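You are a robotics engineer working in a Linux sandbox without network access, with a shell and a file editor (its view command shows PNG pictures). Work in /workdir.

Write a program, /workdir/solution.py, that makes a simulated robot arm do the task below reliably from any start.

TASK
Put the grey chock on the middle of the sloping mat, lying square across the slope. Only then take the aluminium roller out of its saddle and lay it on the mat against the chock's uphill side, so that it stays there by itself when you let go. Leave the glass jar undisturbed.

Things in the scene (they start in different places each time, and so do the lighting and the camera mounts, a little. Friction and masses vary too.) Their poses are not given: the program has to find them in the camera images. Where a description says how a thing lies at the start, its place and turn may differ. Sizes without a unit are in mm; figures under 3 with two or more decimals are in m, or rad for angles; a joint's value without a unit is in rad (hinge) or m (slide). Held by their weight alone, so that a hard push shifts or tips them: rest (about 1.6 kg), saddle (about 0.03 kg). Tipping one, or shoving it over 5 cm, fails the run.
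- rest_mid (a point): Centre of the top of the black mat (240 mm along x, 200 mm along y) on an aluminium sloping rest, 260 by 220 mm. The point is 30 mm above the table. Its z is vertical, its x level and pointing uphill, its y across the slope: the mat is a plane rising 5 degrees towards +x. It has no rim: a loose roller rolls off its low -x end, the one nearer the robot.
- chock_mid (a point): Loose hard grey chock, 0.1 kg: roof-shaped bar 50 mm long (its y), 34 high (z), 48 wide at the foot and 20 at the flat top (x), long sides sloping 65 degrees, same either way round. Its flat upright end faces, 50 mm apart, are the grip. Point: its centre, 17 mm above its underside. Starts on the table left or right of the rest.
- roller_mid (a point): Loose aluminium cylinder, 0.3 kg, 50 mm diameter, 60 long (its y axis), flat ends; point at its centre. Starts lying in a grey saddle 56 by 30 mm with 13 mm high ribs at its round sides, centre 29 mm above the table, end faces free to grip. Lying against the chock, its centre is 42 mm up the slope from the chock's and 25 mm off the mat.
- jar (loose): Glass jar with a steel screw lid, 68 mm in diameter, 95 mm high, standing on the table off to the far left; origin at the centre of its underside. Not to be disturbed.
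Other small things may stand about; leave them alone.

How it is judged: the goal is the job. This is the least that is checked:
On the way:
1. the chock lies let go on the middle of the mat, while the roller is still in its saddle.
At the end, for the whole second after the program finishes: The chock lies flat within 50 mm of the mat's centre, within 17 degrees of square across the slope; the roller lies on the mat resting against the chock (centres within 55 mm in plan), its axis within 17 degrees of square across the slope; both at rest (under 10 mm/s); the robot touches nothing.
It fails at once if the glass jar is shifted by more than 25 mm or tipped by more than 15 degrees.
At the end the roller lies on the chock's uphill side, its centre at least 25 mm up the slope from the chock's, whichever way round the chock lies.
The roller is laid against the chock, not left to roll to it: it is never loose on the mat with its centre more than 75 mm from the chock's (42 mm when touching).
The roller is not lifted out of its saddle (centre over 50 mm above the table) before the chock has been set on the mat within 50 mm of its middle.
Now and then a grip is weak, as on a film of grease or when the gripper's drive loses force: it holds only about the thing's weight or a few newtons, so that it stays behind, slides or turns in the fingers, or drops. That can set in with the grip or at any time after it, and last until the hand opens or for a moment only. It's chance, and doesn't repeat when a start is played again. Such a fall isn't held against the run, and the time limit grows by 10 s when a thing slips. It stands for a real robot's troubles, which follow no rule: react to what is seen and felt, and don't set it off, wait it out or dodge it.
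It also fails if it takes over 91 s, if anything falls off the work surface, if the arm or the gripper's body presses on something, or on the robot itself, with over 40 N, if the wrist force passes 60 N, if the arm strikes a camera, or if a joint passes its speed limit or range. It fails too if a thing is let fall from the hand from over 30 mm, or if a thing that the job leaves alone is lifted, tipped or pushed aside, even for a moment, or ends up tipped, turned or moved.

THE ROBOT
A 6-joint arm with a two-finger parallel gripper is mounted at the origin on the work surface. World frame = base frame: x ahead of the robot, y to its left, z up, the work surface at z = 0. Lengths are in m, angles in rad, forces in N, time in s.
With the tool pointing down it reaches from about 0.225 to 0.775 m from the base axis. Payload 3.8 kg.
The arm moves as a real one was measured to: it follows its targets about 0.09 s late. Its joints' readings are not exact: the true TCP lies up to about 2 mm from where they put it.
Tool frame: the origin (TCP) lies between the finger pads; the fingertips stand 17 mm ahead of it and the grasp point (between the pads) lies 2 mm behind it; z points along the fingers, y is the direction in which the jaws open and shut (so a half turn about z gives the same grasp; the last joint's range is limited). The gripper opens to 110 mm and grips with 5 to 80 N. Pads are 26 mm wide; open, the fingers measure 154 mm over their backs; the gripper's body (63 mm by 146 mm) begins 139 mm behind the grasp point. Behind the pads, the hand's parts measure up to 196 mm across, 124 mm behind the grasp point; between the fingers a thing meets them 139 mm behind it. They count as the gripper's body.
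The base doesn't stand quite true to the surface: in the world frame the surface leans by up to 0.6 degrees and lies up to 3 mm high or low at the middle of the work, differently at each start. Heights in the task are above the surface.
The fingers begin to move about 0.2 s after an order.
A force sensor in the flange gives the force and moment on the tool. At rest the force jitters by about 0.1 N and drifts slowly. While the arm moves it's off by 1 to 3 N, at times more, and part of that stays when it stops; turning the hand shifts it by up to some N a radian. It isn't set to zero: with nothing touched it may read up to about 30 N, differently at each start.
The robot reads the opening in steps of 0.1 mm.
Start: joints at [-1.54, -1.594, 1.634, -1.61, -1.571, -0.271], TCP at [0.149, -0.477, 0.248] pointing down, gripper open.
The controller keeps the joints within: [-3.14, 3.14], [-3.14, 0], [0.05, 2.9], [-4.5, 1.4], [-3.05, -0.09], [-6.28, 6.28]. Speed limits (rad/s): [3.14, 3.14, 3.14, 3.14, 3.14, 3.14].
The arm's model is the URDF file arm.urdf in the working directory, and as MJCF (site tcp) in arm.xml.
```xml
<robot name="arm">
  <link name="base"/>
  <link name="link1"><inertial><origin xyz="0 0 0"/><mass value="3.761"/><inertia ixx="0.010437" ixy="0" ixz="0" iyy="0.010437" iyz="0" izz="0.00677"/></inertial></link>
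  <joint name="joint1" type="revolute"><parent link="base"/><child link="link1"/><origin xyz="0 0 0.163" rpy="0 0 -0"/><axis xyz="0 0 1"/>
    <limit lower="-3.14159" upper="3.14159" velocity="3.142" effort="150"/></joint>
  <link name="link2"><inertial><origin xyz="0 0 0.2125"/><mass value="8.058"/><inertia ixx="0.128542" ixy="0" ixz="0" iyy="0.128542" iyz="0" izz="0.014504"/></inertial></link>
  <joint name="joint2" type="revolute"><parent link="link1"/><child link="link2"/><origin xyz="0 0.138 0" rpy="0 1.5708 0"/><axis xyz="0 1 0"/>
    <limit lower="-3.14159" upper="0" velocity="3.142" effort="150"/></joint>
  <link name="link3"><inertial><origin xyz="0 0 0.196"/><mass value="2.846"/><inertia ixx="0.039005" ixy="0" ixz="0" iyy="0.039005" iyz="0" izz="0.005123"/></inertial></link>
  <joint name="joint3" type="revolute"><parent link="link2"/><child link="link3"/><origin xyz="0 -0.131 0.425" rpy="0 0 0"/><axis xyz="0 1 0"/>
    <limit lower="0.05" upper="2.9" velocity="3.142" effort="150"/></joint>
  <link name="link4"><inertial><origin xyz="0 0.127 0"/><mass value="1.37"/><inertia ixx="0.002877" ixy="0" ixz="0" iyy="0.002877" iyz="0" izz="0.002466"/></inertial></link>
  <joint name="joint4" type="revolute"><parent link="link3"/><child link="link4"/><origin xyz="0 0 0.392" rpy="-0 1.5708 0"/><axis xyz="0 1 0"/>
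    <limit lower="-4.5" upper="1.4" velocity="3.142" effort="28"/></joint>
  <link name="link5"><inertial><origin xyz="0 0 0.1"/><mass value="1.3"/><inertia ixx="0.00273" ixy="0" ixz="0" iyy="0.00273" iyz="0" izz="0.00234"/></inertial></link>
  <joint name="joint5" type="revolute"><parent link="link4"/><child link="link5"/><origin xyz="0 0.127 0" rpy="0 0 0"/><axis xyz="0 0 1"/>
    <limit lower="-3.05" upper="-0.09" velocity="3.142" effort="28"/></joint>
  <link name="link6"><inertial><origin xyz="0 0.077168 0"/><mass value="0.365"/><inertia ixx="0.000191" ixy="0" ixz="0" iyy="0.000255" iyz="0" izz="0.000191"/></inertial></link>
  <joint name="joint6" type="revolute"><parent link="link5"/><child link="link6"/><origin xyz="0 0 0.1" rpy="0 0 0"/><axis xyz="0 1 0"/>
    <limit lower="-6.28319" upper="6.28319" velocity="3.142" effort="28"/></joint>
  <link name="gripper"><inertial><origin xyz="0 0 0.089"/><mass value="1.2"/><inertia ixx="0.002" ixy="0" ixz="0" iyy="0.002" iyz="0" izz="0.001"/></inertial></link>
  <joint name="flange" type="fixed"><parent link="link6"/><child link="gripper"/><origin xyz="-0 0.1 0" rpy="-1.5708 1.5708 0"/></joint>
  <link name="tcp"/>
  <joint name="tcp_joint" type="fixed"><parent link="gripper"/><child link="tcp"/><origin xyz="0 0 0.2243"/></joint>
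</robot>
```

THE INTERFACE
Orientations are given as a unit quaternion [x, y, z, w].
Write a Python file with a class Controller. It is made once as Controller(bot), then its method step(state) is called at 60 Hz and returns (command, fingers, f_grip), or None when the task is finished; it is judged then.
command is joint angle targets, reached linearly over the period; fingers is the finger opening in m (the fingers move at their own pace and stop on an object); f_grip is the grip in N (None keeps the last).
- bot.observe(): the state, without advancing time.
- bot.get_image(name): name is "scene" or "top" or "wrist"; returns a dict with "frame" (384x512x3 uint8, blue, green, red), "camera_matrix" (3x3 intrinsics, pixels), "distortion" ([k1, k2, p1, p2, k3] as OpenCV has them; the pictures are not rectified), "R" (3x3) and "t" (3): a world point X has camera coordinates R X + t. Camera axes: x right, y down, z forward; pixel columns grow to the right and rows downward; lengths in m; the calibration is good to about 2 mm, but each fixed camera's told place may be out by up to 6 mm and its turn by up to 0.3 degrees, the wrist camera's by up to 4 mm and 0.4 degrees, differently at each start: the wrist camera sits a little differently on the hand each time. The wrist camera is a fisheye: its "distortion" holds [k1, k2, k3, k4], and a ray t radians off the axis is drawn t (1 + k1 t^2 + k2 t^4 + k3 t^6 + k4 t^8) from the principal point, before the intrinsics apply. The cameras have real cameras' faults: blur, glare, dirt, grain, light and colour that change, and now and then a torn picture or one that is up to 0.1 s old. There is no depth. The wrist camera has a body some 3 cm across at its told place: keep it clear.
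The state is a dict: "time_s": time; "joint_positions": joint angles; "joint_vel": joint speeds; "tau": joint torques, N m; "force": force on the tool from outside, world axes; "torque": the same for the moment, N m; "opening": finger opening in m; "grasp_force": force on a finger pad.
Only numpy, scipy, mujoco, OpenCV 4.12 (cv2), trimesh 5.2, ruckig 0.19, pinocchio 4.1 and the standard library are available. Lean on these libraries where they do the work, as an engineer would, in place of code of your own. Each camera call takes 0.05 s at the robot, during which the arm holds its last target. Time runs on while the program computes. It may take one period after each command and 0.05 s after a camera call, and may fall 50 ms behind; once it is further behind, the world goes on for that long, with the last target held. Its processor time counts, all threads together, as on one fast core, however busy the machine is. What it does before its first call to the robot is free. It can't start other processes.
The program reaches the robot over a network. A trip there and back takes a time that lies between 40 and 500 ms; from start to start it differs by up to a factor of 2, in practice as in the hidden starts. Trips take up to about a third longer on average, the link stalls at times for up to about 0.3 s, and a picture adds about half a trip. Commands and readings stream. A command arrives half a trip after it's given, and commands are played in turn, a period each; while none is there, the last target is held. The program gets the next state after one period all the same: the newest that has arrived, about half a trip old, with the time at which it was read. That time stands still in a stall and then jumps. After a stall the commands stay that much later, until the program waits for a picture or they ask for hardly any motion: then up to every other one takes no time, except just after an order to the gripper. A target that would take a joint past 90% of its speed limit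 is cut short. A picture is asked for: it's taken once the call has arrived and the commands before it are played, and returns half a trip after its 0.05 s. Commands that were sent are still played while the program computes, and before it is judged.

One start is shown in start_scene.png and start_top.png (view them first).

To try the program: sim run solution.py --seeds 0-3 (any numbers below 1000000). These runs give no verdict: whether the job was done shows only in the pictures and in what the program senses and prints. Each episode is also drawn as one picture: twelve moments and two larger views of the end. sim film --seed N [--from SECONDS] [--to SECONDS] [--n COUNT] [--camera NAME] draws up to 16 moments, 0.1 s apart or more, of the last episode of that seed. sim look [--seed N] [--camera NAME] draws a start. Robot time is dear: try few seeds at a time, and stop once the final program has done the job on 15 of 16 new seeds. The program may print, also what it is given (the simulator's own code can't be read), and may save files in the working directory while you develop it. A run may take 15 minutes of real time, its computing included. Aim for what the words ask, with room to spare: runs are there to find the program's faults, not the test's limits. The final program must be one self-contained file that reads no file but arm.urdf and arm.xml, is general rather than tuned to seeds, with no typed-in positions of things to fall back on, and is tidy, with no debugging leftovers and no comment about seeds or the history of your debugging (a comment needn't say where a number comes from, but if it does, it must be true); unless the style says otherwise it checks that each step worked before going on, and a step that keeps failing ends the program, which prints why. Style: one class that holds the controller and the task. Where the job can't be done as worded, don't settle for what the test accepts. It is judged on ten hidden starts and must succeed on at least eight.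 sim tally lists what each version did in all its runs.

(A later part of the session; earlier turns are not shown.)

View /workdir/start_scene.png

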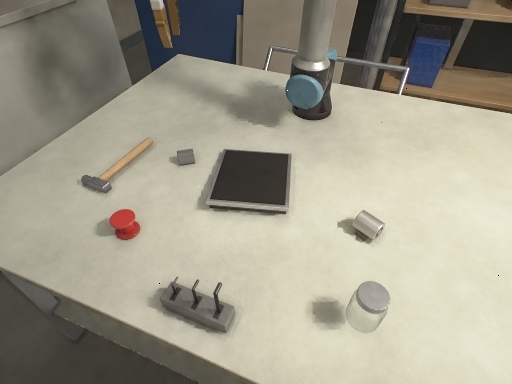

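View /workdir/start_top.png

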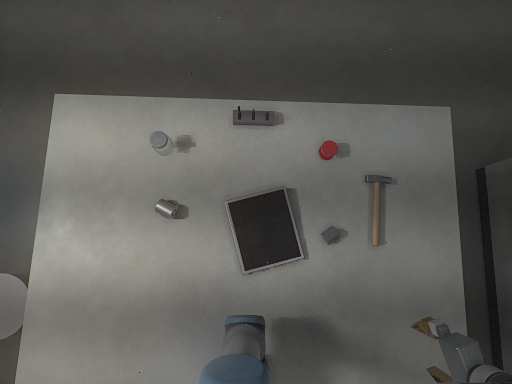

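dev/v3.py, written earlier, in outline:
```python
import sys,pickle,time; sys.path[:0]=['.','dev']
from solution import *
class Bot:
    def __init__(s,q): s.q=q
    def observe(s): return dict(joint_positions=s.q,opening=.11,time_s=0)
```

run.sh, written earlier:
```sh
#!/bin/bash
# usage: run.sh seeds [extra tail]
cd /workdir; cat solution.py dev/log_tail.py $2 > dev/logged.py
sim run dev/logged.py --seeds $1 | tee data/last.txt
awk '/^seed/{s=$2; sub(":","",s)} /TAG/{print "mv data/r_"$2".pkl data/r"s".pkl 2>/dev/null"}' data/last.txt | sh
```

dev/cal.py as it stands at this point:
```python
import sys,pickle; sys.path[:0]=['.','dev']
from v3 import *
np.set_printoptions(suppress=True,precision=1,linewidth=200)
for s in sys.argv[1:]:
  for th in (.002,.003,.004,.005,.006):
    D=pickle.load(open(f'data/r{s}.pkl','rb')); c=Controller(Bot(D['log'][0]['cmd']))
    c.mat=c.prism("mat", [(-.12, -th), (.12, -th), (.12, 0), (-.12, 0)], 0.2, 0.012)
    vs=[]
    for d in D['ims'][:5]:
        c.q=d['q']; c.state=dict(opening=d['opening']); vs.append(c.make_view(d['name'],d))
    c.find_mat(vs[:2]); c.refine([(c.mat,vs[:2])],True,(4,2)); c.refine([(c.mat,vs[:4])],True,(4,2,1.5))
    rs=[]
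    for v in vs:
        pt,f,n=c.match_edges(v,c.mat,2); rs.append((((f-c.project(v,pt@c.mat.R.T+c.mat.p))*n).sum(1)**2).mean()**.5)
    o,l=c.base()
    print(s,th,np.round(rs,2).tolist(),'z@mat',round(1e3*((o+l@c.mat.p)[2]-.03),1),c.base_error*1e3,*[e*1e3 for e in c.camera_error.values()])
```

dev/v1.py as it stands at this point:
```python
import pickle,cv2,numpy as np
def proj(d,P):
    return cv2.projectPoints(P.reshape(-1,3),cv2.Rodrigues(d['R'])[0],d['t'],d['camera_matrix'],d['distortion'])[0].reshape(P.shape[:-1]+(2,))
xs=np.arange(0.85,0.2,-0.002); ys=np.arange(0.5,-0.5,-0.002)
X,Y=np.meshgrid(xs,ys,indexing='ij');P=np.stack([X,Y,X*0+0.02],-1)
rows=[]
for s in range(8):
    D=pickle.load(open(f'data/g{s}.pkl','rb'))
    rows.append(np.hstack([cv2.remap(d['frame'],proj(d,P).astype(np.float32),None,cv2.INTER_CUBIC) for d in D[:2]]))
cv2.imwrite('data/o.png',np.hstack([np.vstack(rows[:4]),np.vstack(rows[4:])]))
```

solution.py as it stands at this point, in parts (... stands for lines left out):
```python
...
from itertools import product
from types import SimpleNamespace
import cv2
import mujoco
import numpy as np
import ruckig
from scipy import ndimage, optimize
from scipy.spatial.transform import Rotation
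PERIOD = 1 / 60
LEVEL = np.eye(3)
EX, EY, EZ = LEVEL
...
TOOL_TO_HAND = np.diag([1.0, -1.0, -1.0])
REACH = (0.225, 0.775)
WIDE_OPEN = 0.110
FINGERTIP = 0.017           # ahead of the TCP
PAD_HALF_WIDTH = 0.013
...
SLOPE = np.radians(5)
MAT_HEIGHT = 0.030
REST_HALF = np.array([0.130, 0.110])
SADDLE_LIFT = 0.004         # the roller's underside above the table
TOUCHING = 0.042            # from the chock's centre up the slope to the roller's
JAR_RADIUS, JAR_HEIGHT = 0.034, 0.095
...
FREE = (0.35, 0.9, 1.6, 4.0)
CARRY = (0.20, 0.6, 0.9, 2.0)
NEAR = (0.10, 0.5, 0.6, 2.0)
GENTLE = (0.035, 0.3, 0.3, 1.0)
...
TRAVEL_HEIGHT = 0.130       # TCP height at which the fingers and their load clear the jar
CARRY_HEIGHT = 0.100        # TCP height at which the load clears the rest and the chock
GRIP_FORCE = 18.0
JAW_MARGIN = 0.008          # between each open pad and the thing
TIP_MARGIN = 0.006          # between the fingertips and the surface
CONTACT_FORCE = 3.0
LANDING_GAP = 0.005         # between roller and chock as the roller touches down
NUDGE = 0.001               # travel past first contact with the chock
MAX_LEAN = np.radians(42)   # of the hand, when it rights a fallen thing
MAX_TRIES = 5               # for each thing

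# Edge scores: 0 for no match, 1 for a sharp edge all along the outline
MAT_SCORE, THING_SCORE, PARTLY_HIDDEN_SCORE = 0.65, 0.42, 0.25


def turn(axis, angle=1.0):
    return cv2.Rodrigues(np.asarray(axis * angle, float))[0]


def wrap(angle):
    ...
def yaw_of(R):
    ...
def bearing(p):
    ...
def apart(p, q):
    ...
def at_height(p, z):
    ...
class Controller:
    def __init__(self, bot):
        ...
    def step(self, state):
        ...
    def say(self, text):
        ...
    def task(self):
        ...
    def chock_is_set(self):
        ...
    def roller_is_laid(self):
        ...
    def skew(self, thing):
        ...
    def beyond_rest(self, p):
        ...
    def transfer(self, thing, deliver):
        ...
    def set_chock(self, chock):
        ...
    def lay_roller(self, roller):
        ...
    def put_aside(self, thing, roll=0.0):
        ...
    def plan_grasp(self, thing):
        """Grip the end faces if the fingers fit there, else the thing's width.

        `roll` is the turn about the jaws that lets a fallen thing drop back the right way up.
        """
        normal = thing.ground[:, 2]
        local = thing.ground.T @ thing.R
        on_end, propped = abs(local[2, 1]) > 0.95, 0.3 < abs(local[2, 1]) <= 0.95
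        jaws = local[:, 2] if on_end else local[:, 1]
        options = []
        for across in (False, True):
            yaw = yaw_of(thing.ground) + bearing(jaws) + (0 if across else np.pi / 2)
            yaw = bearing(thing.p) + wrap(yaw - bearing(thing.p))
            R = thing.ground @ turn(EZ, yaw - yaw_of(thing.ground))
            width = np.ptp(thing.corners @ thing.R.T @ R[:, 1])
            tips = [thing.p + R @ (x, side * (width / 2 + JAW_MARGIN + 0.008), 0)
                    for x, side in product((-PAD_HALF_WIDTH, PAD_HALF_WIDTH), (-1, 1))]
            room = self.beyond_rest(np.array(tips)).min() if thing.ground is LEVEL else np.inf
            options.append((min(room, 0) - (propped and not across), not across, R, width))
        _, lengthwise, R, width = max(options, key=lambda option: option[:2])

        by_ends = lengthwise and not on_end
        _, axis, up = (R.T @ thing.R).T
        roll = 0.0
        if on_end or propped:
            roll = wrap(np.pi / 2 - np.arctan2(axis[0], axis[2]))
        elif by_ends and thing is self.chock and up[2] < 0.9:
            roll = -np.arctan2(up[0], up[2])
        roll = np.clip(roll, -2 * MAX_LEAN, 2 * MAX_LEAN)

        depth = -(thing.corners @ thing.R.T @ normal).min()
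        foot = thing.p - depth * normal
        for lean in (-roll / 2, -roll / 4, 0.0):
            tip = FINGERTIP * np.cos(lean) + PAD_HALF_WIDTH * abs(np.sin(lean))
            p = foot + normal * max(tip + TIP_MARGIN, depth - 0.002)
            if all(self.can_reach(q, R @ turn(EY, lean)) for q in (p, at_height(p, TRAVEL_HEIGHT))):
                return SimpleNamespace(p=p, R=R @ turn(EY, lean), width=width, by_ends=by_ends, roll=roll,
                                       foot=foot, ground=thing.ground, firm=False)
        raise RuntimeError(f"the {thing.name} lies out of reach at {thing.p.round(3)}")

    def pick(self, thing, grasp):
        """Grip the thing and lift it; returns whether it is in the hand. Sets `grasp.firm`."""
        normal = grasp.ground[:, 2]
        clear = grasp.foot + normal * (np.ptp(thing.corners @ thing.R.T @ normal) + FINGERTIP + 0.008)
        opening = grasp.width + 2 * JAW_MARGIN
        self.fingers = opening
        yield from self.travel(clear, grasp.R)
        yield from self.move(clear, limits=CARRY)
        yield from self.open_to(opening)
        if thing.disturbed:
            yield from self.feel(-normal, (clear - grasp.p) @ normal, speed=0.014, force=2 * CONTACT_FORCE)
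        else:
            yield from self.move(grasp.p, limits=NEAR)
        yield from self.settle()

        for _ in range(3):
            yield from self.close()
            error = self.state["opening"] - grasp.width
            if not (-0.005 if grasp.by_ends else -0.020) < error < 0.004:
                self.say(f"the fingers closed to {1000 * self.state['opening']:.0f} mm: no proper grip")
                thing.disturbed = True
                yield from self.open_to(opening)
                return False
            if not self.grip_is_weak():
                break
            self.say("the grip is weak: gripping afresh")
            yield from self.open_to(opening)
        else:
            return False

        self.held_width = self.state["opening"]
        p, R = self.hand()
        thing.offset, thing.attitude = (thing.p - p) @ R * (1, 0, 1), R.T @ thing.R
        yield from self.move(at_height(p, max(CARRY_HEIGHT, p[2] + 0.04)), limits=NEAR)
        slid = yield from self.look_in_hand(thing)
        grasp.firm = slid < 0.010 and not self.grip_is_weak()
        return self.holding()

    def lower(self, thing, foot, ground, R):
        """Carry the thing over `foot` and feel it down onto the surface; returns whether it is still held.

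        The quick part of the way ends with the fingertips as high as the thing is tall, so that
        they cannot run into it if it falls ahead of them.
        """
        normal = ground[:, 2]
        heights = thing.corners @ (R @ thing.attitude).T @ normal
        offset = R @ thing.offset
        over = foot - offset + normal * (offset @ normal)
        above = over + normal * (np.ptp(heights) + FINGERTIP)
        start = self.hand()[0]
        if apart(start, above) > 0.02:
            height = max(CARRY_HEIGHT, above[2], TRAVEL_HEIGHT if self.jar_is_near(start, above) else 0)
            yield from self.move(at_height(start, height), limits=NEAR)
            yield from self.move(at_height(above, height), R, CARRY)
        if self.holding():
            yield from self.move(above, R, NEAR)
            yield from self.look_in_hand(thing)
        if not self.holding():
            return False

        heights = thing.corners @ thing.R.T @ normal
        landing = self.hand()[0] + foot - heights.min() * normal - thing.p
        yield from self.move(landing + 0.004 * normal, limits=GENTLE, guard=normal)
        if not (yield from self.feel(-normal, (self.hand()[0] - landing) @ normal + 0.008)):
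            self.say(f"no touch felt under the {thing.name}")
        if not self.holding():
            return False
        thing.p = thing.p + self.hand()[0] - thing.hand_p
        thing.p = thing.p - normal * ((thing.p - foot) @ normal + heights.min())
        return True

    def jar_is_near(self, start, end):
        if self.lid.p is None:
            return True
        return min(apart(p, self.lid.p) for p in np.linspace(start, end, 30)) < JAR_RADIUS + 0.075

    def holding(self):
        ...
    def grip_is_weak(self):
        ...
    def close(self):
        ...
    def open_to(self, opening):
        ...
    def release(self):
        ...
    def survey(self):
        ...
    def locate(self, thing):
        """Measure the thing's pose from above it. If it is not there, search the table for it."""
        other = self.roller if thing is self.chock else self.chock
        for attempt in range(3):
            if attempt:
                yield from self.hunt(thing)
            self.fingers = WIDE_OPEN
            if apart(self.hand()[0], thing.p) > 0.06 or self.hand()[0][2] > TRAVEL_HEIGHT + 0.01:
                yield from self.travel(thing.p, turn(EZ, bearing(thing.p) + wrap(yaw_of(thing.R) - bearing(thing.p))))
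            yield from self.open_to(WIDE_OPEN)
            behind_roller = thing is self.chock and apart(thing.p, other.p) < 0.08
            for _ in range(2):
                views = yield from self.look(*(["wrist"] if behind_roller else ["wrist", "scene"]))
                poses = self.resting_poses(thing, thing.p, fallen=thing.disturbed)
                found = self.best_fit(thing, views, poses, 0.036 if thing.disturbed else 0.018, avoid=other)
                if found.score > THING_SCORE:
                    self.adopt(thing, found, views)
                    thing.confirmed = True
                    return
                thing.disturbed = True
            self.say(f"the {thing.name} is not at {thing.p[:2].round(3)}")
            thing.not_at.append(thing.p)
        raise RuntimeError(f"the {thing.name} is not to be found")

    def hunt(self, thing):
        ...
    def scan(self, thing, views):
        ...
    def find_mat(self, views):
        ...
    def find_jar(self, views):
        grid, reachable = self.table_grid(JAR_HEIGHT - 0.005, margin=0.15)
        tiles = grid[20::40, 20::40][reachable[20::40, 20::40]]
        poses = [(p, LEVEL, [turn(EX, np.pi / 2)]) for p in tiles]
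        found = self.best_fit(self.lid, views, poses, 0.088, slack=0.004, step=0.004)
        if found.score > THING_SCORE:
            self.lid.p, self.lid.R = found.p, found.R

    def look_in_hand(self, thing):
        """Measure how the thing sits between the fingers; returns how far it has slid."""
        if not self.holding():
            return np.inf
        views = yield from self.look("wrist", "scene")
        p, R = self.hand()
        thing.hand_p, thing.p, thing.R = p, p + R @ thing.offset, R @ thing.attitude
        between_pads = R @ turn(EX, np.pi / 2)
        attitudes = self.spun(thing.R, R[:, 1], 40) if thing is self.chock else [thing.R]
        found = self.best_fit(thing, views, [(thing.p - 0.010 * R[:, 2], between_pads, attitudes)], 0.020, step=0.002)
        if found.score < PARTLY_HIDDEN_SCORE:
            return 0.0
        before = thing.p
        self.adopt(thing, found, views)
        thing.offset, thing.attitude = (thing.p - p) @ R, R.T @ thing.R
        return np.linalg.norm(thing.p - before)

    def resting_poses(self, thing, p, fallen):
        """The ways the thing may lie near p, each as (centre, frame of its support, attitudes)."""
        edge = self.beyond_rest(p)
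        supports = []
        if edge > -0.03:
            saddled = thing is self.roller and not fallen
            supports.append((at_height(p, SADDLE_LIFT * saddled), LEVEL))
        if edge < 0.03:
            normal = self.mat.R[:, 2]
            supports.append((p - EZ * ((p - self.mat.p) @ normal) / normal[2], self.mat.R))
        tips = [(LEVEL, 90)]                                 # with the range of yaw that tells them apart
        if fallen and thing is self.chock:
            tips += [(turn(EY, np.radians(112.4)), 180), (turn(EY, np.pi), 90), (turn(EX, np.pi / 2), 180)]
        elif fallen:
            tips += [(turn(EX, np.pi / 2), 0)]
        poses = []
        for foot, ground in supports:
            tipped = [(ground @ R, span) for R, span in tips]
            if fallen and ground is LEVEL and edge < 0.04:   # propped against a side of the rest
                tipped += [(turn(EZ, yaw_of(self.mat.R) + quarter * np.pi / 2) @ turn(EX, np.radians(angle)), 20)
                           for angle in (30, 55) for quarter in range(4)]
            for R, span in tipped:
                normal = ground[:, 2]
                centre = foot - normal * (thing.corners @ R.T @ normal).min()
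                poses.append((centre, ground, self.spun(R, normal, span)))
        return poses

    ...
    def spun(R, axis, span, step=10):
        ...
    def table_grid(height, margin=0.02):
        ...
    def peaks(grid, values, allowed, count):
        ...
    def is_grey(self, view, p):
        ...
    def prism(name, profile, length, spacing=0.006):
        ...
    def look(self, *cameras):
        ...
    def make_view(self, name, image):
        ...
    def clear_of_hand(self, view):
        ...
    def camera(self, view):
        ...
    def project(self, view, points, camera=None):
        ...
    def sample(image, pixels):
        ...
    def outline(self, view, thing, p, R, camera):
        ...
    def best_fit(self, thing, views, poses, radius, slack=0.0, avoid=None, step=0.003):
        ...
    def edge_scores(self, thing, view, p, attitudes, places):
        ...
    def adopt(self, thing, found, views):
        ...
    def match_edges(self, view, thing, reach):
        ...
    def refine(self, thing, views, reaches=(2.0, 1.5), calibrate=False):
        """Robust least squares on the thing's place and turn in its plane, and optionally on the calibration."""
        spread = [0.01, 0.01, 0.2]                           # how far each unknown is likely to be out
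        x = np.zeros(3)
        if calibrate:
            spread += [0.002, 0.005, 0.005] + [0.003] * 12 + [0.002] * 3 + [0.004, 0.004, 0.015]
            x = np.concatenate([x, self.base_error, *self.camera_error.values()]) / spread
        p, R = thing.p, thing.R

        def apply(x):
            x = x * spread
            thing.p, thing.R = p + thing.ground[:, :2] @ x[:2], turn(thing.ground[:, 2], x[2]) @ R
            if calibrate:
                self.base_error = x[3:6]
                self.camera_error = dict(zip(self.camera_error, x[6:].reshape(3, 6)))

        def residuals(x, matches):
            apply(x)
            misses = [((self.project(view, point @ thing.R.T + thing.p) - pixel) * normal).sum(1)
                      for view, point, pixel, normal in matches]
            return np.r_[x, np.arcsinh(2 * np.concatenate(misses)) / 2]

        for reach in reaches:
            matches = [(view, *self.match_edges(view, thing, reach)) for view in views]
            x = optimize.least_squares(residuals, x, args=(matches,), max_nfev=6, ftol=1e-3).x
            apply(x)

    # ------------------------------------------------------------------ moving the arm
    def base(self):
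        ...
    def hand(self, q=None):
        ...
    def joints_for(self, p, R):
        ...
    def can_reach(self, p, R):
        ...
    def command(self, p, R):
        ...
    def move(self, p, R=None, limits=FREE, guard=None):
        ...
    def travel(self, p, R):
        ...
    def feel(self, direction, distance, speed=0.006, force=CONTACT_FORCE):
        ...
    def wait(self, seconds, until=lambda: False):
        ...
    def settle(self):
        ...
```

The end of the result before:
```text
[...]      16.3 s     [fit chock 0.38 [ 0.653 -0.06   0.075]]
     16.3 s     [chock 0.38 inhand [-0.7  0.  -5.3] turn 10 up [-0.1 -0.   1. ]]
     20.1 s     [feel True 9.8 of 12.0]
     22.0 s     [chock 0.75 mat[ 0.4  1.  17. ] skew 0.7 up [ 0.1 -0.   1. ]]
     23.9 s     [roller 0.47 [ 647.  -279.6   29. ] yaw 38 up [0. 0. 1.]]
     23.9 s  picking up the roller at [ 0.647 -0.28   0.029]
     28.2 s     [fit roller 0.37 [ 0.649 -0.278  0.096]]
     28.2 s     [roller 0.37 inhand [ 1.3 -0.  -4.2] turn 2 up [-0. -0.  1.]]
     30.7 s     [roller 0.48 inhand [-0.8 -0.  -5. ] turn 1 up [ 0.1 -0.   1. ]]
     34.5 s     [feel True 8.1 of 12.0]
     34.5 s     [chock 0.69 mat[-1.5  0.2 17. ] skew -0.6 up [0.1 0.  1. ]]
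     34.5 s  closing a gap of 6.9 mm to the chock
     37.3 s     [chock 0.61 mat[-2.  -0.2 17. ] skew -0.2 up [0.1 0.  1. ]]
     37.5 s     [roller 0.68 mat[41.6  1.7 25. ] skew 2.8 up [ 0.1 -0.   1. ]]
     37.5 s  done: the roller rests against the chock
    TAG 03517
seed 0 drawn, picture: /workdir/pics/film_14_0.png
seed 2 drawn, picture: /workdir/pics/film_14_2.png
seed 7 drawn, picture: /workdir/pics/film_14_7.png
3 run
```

```bash
cd /workdir; cat > dev/fits.py <<'E'
import sys,pickle; sys.path[:0]=['.','dev']
from v3 import *
rows=[]
for s in sys.argv[1:]:
    D=pickle.load(open(f'data/r{s}.pkl','rb')); c=Controller(Bot(D['log'][0]['cmd'])); c.camera_error=D['cam']; c.base_error=D['base']
    for name,idx,p,R,sc in D['fits']:
        t=getattr(c,name); t.p,t.R=p,R; tile=[]
        if idx[0]<2: continue
        for i in idx:
            d=D['ims'][i]; c.q=d['q']; c.state=dict(opening=d['opening']); v=c.make_view(d['name'],d); tile.append(draw(c,v,t,size=28,z=4))
        if len(tile)<2: tile.append(tile[0]*0)
        im=np.hstack(tile); cv2.putText(im,'s%s %.1f %s %.2f'%(s,d['time'],name,sc),(3,15),0,.5,(0,255,255),1); rows.append(im)
while len(rows)%4: rows.append(rows[0]*0)
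cv2.imwrite('data/o.png',np.vstack([np.hstack(rows[i:i+4]) for i in range(0,len(rows),4)]))
E
python dev/fits.py 2 7
```

View /workdir/data/o.png

View /workdir/pics/film_14_7.png

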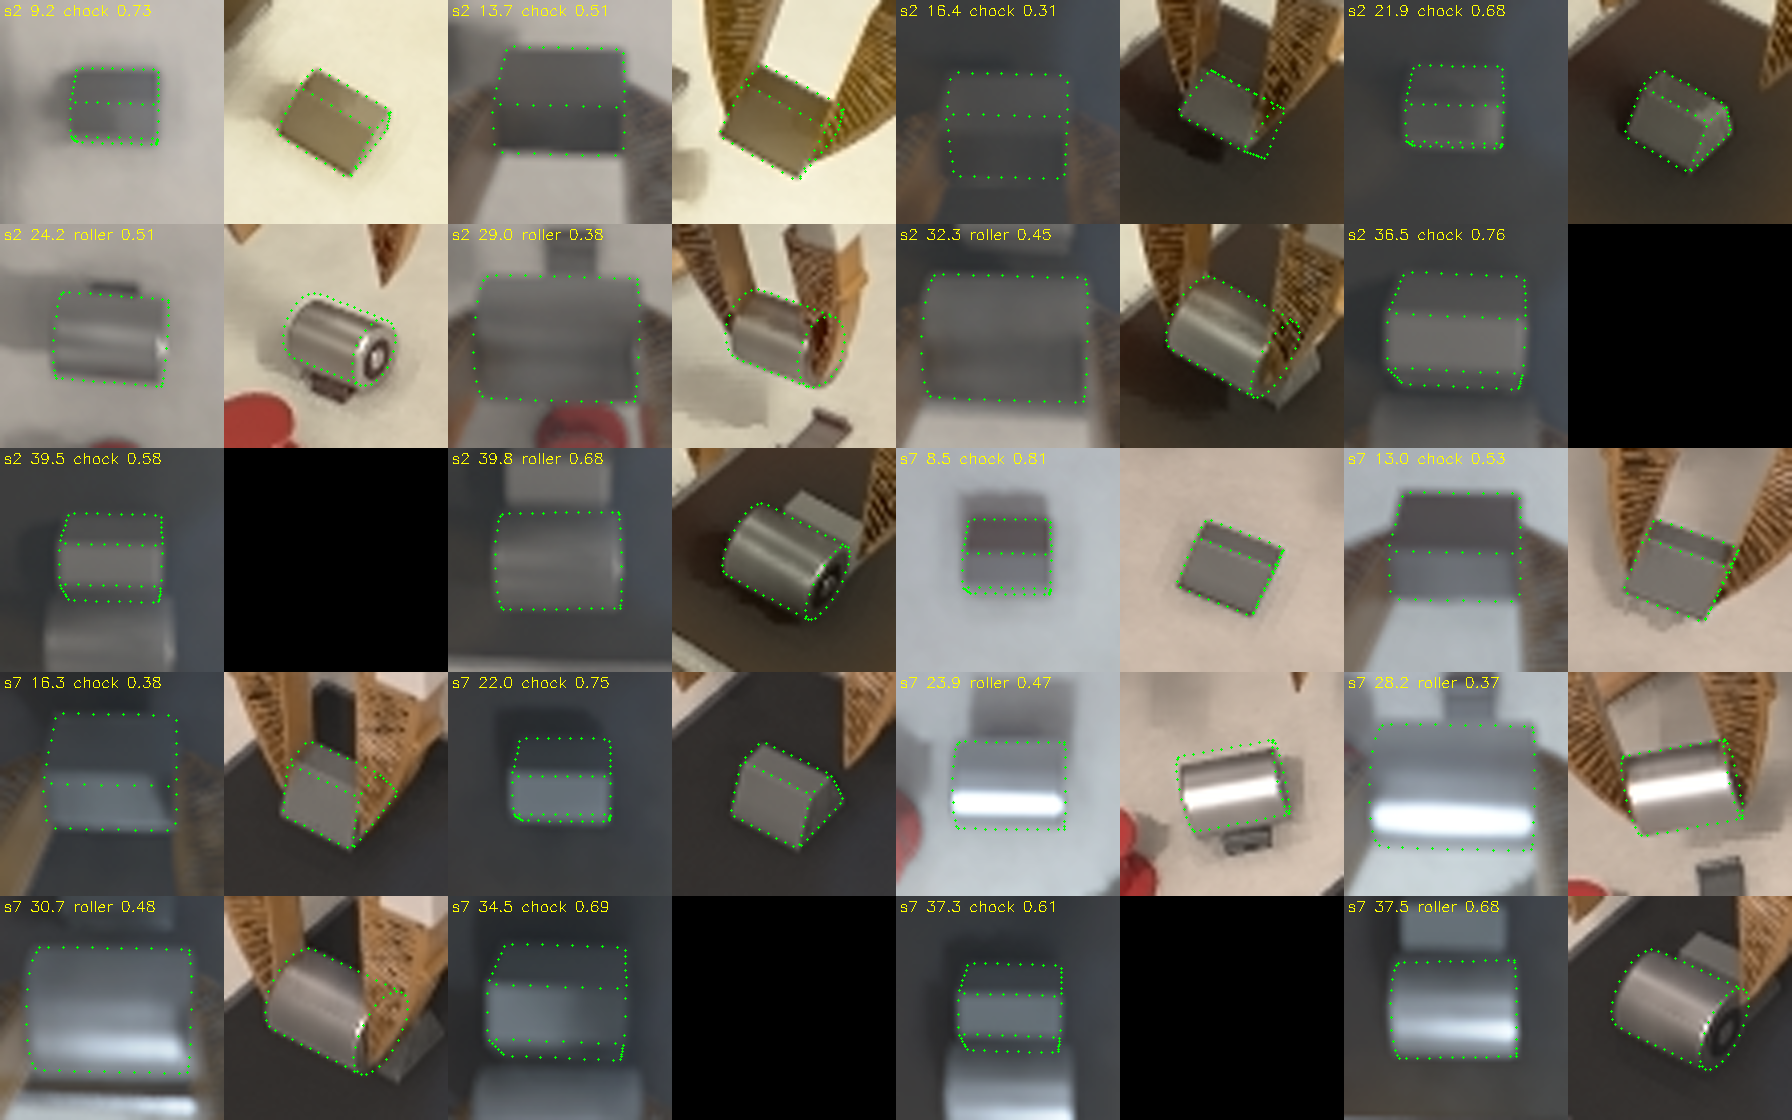

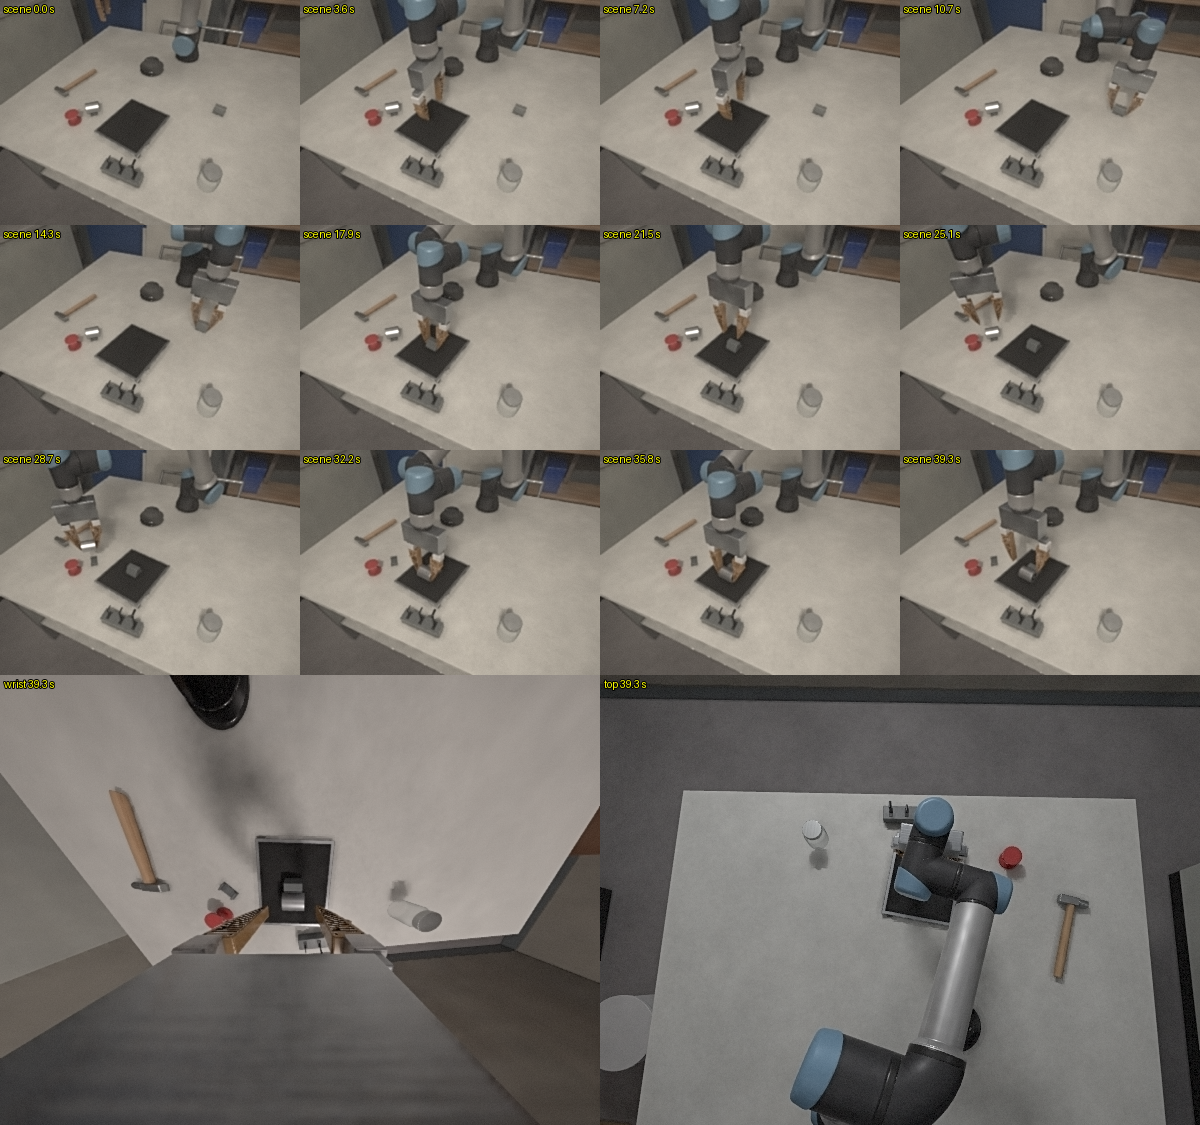

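```bash
cd /workdir; cat > dev/cal2.py <<'E'
import sys,pickle; sys.path[:0]=['.','dev']
from v3 import *
np.set_printoptions(suppress=True,precision=1,linewidth=200)
for s in sys.argv[1:]:
    D=pickle.load(open(f'data/r{s}.pkl','rb')); c=Controller(Bot(D['log'][0]['cmd'])); c.camera_error=D['cam']; c.base_error=D['base']; c.mat.p,c.mat.R=D['things']['mat']
    print(s,'base',c.base_error*1e3,*[e*1e3 for e in c.camera_error.values()])
    def V(i):
        d=D['ims'][i]; c.q=d['q']; c.state=dict(opening=d['opening']); return c.make_view(d['name'],d)
    for name,idx,p,R,sc in D['fits']:
        if len(idx)<2: continue
        t=getattr(c,name); vs=[V(i) for i in idx]; out=[]
        hp,hR=c.hand()
        inhand=np.linalg.norm(hp-p)<.035
        if inhand: R=hR
        for v in vs:
            f=c.best_fit(t,[v],[(p,LEVEL,[R])],.008,step=.001); out+=[(f.p-p)[:2]*1e3,round(float(f.score),2)]
        zs=np.arange(-8,30 if inhand else 9,1)*1e-3
        fs=[c.best_fit(t,vs,[(p+z*EZ,LEVEL,[R])],.008,step=.001) for z in zs]; f=max(fs,key=lambda f:f.score)
        print('  ',name,idx,'inhand' if inhand else '',round(float(sc),2),*out,'3D',(f.p-(hp if inhand else p))@(hR if inhand else LEVEL)*1e3,round(float(f.score),2))
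E
python dev/cal2.py 0 2 7
```

```text
0 base [-2.2  1.1 -2.5] [ 0.9  1.8  0.7  2.1 -1.1 -0. ] [-1.5  4.3  3.8  5.2  0.9 -0.6] [ 0.3 -2.1 -1.3 -3.  -0.8 15.1]
   chock [0, 1]  0.68 [0. 0.] 0.56 [0. 0.] 0.84 3D [0. 0. 1.] 0.7
   roller [0, 1]  0.58 [-3. -3.] 0.64 [1. 0.] 0.56 3D [-2. -3. -3.] 0.59
   chock [4, 5]  0.69 [ 1. -3.] 0.68 [0. 0.] 0.81 3D [ 2. -1.  2.] 0.74
   chock [6, 7] inhand 0.44 [0. 1.] 0.41 [1. 1.] 0.49 3D [-0.1  0.9 -6.2] 0.45
   chock [8, 9] inhand 0.37 [0. 2.] 0.45 [0. 3.] 0.36 3D [ 0.4  2.2 -5.1] 0.39
   chock [10, 11]  0.77 [-1.  0.] 0.85 [0. 0.] 0.7 3D [ 0.  0. -1.] 0.77
   roller [12, 13]  0.52 [-1.  0.] 0.54 [3. 2.] 0.62 3D [ 0.  0. -3.] 0.58
   roller [14, 15] inhand 0.43 [0. 0.] 0.39 [-1.  1.] 0.48 3D [ 1.1  1.3 -2.8] 0.44
   roller [16, 17] inhand 0.47 [3. 1.] 0.53 [0. 0.] 0.46 3D [ 1.1  1.6 -3.9] 0.5
   roller [20, 21]  0.76 [ 3. -2.] 0.83 [2. 0.] 0.74 3D [ 2. -1.  0.] 0.77
2 base [-0.4 -0.5 -1.5] [ 0.1  2.1  2.2  2.6 -0.4  0.2] [-3.2  0.3  2.6  0.8  2.4 -1. ] [-0.6 -1.9 -2.2 -1.9  0.9 24.1]
   chock [0, 1]  0.68 [0. 4.] 0.63 [1. 0.] 0.82 3D [0. 0. 0.] 0.7
   roller [0, 1]  0.62 [-2. -3.] 0.57 [2. 5.] 0.75 3D [-2. -3. -6.] 0.63
   chock [4, 5]  0.73 [ 0. -1.] 0.7 [1. 1.] 0.79 3D [0. 0. 0.] 0.74
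   chock [6, 7] inhand 0.51 [-1. -1.] 0.53 [0. 0.] 0.49 3D [-0.2  0.  -6.7] 0.5
   chock [8, 9] inhand 0.31 [-8.  2.] 0.18 [ 5. -7.] 0.3 3D [-1.9  2.7 -6.8] 0.32
   chock [10, 11]  0.68 [ 1. -1.] 0.67 [0. 3.] 0.78 3D [0. 1. 1.] 0.7
   roller [12, 13]  0.51 [ 0. -1.] 0.51 [3. 5.] 0.76 3D [ 1.  1. -3.] 0.61
   roller [14, 15] inhand 0.38 [0. 1.] 0.34 [2. 6.] 0.5 3D [-0.   1.  -4.4] 0.4
   roller [16, 17] inhand 0.45 [ 0. -3.] 0.53 [1. 0.] 0.44 3D [-0.1 -1.  -3.2] 0.48
   roller [20, 21]  0.68 [-2.  0.] 0.66 [-1.  0.] 0.73 3D [-1.  0.  0.] 0.69
7 base [-1.6  2.7  0.5] [ 0.1  0.3  0.5  0.4 -0.1 -0.4] [-4.3  3.6  4.1  3.6  2.3  0.2] [ 0.5 -1.1 -1.3 -1.8 -1.5 16.8]
   chock [0, 1]  0.78 [-2. -1.] 0.72 [0. 0.] 0.87 3D [-2.  0. -2.] 0.79
   roller [0, 1]  0.57 [0. 0.] 0.61 [1. 2.] 0.63 3D [ 0.  0. -2.] 0.62
   chock [4, 5]  0.81 [-1.  0.] 0.75 [0. 0.] 0.87 3D [-1.  0. -1.] 0.81
   chock [6, 7] inhand 0.53 [-1. -2.] 0.59 [ 1. -1.] 0.5 3D [-0.9 -2.1 -8.4] 0.54
   chock [8, 9] inhand 0.38 [ 0. -1.] 0.45 [2. 4.] 0.45 3D [-0.3  3.1 -6.3] 0.41
   chock [10, 11]  0.75 [ 0. -2.] 0.69 [0. 0.] 0.85 3D [0. 0. 0.] 0.76
   roller [12, 13]  0.47 [0. 0.] 0.54 [4. 4.] 0.61 3D [ 0.  0. -3.] 0.56
   roller [14, 15] inhand 0.37 [-1.  1.] 0.38 [1. 0.] 0.38 3D [ 1.3 -0.  -4.2] 0.38
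   roller [16, 17] inhand 0.48 [1. 0.] 0.56 [ 2. -1.] 0.43 3D [ 0.4 -1.8 -6.1] 0.49
   roller [20, 21]  0.68 [ 2. -1.] 0.75 [2. 1.] 0.64 3D [ 2.  0. -1.] 0.7
```

```bash
cd /workdir; python - <<'E'
s=open('solution.py').read()
def rep(a,b):
    global s
    assert s.count(a)==1,(s.count(a),a)
    s=s.replace(a,b)
a=s.index("    def look_in_hand"); b=s.index("    def resting_poses")
s=s[:a]+'''    def look_in_hand(self, thing):
        """Whether the thing still sits in the fingers as it did. If clearly not, measure it anew."""
        if not self.holding():
            return False
        views = yield from self.look("wrist", "scene")
        p, R = self.hand()
        thing.p, thing.R = p + R @ thing.offset, R @ thing.attitude
        between_pads = R @ turn(EX, np.pi / 2)
        turned = self.spun(thing.R, R[:, 1], 40) if thing is self.chock else [thing.R]
        unmoved = self.best_fit(thing, views, [(thing.p, between_pads, [thing.R])], 0.006, step=0.002)
        moved = self.best_fit(thing, views, [(thing.p - 0.016 * R[:, 2], between_pads, turned)], 0.022, step=0.002)
        if moved.score < max(unmoved.score + CLEARLY_BETTER, PARTLY_HIDDEN_SCORE):
            return True
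        self.adopt(thing, moved, views)
        thing.offset, thing.attitude = (thing.p - p) @ R, R.T @ thing.R
        self.say(f"the {thing.name} has moved in the fingers")
        return False

'''+s[b:]
rep("""        slid = yield from self.look_in_hand(thing)
        grasp.firm = slid < 0.010 and not self.grip_is_weak()
""","""        grasp.firm = (yield from self.look_in_hand(thing)) and not self.grip_is_weak()
""")
rep("0.65, 0.42, 0.25\n","0.65, 0.42, 0.30\nCLEARLY_BETTER = 0.07\n")
a=s.index("        heights = thing.corners @ thing.R.T @ normal\n        landing"); b=s.index("    def jar_is_near")
s=s[:a]+'''        resting = foot - normal * (thing.corners @ thing.R.T @ normal).min()
        yield from self.move(self.hand()[0] + resting - thing.p + 0.006 * normal, limits=GENTLE, guard=normal)
        tips_up = (self.hand()[0] - foot) @ normal - FINGERTIP
        if not (yield from self.feel(-normal, tips_up + 0.008)):
            raise RuntimeError(f"no surface is felt under the {thing.name}")
        thing.p, thing.ground = resting, ground
        thing.disturbed = thing is self.chock and thing.R[:, 2] @ normal < 0.95
        return self.holding()

'''+s[b:]
rep("""        for lean in (-roll / 2, -roll / 4, 0.0):
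""","""        for share, roll in product((0.5, 0.25, 0.0), (roll, -roll) if on_end else (roll,)):
            lean = -share * roll
""")
rep("""            if apart(self.hand()[0], thing.p) > 0.06 or self.hand()[0][2] > TRAVEL_HEIGHT + 0.01:
""","""            p, R = self.hand()
            if apart(p, thing.p) > 0.06 or R[2, 2] < 0.99:
""")
rep("0.036 if thing.disturbed else 0.018, avoid=other)","0.036 if thing.disturbed else 0.018, 0.003, other)")
rep('''        """Robust least squares on the thing's place and turn in its plane, and optionally on the calibration."""
        spread = [0.01, 0.01, 0.2]                           # how far each unknown is likely to be out
        x = np.zeros(3)
''','''        """Robust least squares on the thing's place and turn in its plane, and optionally on the calibration.

        Otherwise the plane may give a little during the fit, to take up what calibration error is left.
        """
        spread = [0.01, 0.01, 1e-6 if calibrate else 0.002, 0.2]    # how far each unknown is likely to be out
        x = np.zeros(4)
''')
rep("p + thing.ground[:, :2] @ x[:2], turn(thing.ground[:, 2], x[2]) @ R","p + thing.ground @ x[:3], turn(normal, x[3]) @ R")
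rep("        p, R = thing.p, thing.R\n","        p, R, normal = thing.p, thing.R, thing.ground[:, 2]\n")
rep("x[3:6]\n","x[4:7]\n"); rep("x[6:].reshape","x[7:].reshape")
rep("""- pixel) * normal).sum(1)
                      for view, point, pixel, normal in matches]""","""- pixel) * across).sum(1)
                      for view, point, pixel, across in matches]""")
rep("""ftol=1e-3).x
            apply(x)
""","""ftol=1e-3).x
            apply(x)
        thing.p = thing.p - normal * ((thing.p - p) @ normal)
""")
open('solution.py','w').write(s)
E
cat > dev/drop_tail.py <<'E'


_Logged = Controller
class Controller(_Logged):
    """Drops things on purpose: PLAN maps a thing to the distance beyond the rest's edge at which it is let go."""
    name = None; until = -1; done = ()
    def transfer(s, thing, deliver):
        s.name = thing.name
        yield from super().transfer(thing, deliver)
    def step(s, state):
        out = super().step(state)
        if out is None: return out
        if s.holding() and s.name in PLAN and s.name not in s.done and s.beyond_rest(s.hand()[0]) < PLAN[s.name] and s.hand()[0][2] > .09:
            s.done += (s.name,); s.until = state['time_s'] + 0.25; s.w = s.held_width + 0.004; s.say('   [DROP]')
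        if state['time_s'] < s.until: return out[0], s.w, out[2]
        return out
E
(cat dev/drop_tail.py; echo "PLAN={'chock':0.05,'roller':0.13}") > dev/t.py; dev/run.sh 3,5 dev/t.py
```

```text
seed 3: ran (58.84 s, 1.23 s of it while the program computed)
  peaks (forces smoothed over 0.04 s; joint_speed as a share of its limit): {'wrist_N': 12.26, 'joint_speed': 0.81}
  printed:
      6.0 s     [fit lid 0.73 [0.778 0.272 0.09 ]]
      6.0 s     [chock 0.66 [442.3 338.4  17. ] yaw 6 up [0. 0. 1.]]
      6.0 s     [roller 0.68 [ 618.3 -299.1   29. ] yaw -31 up [0. 0. 1.]]
      8.7 s     [chock 0.67 [441.4 338.9  17. ] yaw 6 up [0. 0. 1.]]
      8.7 s  picking up the chock at [0.441 0.339 0.017]
     14.3 s     [DROP]
     14.7 s     [pad force 9.1]
     15.3 s  the chock has slipped out of the fingers
     17.4 s     [fit chock 0.34 [0.496 0.152 0.052]]
     17.9 s     [fit chock 0.34 [0.496 0.152 0.052]]
     17.9 s  the chock is not at [0.504 0.146]
     21.0 s     [chock 0.65 [490.3 266.1  17. ] yaw -61 up [-0.  0. -1.]]
     24.7 s     [chock 0.66 [489.6 265.9  17. ] yaw -60 up [-0.  0. -1.]]
     24.7 s  picking up the chock at [0.49  0.266 0.017]
     30.1 s     [feel False 31.7 of 31.7]
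     30.9 s     [pad force 9.6]
     31.9 s  the chock has slipped out of the fingers
     34.7 s     [chock 0.68 [493.4 268.2  17. ] yaw -62 up [-0.  0. -1.]]
     34.7 s  picking up the chock at [0.493 0.268 0.017]
     42.8 s     [feel False 31.7 of 31.7]
     44.8 s  the chock lies awkwardly: moving it to bare table
     47.3 s     [pad force 10.0]
     47.4 s     [pad force 18.1]
     50.1 s     [fit chock 0.43 [0.44  0.342 0.059]]
     53.8 s     [feel True 6.3 of 20.2]
     56.8 s     [chock 0.70 [441.6 341.6  15.7] yaw 128 up [-0.9  0.  -0.4]]
     56.8 s  giving up: the chock lies out of reach at [0.442 0.342 0.016]
    TAG 01008
seed 5: stopped at 91.01 s: out of time (91.01 s, 1.3 s of it while the program computed)
  peaks (forces smoothed over 0.04 s; joint_speed as a share of its limit): {'wrist_N': 15.97, 'joint_speed': 0.83}
  printed:
      6.0 s     [fit lid 0.78 [0.73  0.308 0.09 ]]
      6.0 s     [chock 0.73 [ 467.7 -250.9   17. ] yaw -16 up [0. 0. 1.]]
      6.0 s     [roller 0.62 [467.7 272.   29. ] yaw -27 up [0. 0. 1.]]
      8.6 s     [chock 0.72 [ 468.7 -251.4   17. ] yaw -15 up [0. 0. 1.]]
      8.6 s  picking up the chock at [ 0.469 -0.251  0.017]
     14.3 s     [DROP]
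     14.6 s     [pad force 9.2]
     15.3 s  the chock has slipped out of the fingers
     17.5 s     [fit chock 0.25 [ 0.545 -0.048  0.043]]
     18.1 s     [fit chock 0.25 [ 0.523 -0.048  0.042]]
     18.1 s  the chock is not at [ 0.555 -0.052]
     20.8 s     [chock 0.67 [ 522.  -155.3   25. ] yaw 148 up [0. 1. 0.]]
     23.8 s     [chock 0.67 [ 521.8 -156.4   25. ] yaw 150 up [0. 1. 0.]]
     23.8 s  picking up the chock at [ 0.522 -0.156  0.025]
     30.4 s     [feel False 47.7 of 47.7]
     32.4 s     [fit chock 0.38 [ 0.519 -0.155  0.095]]
     32.4 s     [fit chock 0.37 [ 0.519 -0.155  0.095]]
     32.4 s  the chock lies awkwardly: moving it to bare table
     36.2 s     [fit chock 0.33 [ 0.47  -0.247  0.068]]
     36.2 s     [fit chock 0.42 [ 0.466 -0.254  0.059]]
     36.2 s     [chock 0.42 inhand [-5.3  0.  -5.8] turn 0 up [-0.9  0.4  0. ]]
     36.2 s  the chock has moved in the fingers
     42.2 s     [feel True 20.3 of 36.7]
     46.2 s     [chock 0.71 [ 469.6 -248.1   15.7] yaw 154 up [-0.9  0.  -0.4]]
     46.2 s  picking up the chock at [ 0.47  -0.248  0.016]
     52.3 s     [feel False 42.1 of 42.1]
     54.6 s  the chock lies awkwardly: moving it to bare table
     58.5 s     [fit chock 0.32 [ 0.465 -0.256  0.059]]
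     58.5 s     [fit chock 0.34 [ 0.464 -0.258  0.053]]
     62.8 s     [feel True 10.2 of 24.6]
     65.9 s     [chock 0.72 [ 469.7 -249.1   17. ] yaw 61 up [0. 0. 1.]]
     65.9 s  picking up the chock at [ 0.47  -0.249  0.017]
     70.6 s     [feel False 36.0 of 36.0]
     75.9 s     [fit chock 0.40 [0.585 0.018 0.069]]
     75.9 s     [fit chock 0.38 [0.585 0.018 0.071]]
     78.9 s     [feel True 3.2 of 20.0]
     80.8 s     [chock 0.78 mat[-0.2  0.2 17. ] skew -0.9 up [0.1 0.  1. ]]
     82.8 s     [roller 0.64 [468.1 272.1  29. ] yaw -27 up [0. 0. 1.]]
     82.8 s  picking up the roller at [0.468 0.272 0.029]
     86.7 s     [DROP]
     87.2 s     [pad force 0.2]
     87.4 s     [fit roller 0.07 [0.472 0.27  0.098]]
     87.4 s     [fit roller 0.11 [0.477 0.267 0.106]]
     87.4 s  the roller is slipping: putting it back to grip it afresh
     88.6 s  the roller has slipped out of the fingers
seed 3 drawn, picture: /workdir/pics/film_16_3.png
seed 5 drawn, picture: /workdir/pics/film_16_5.png
2 run
```

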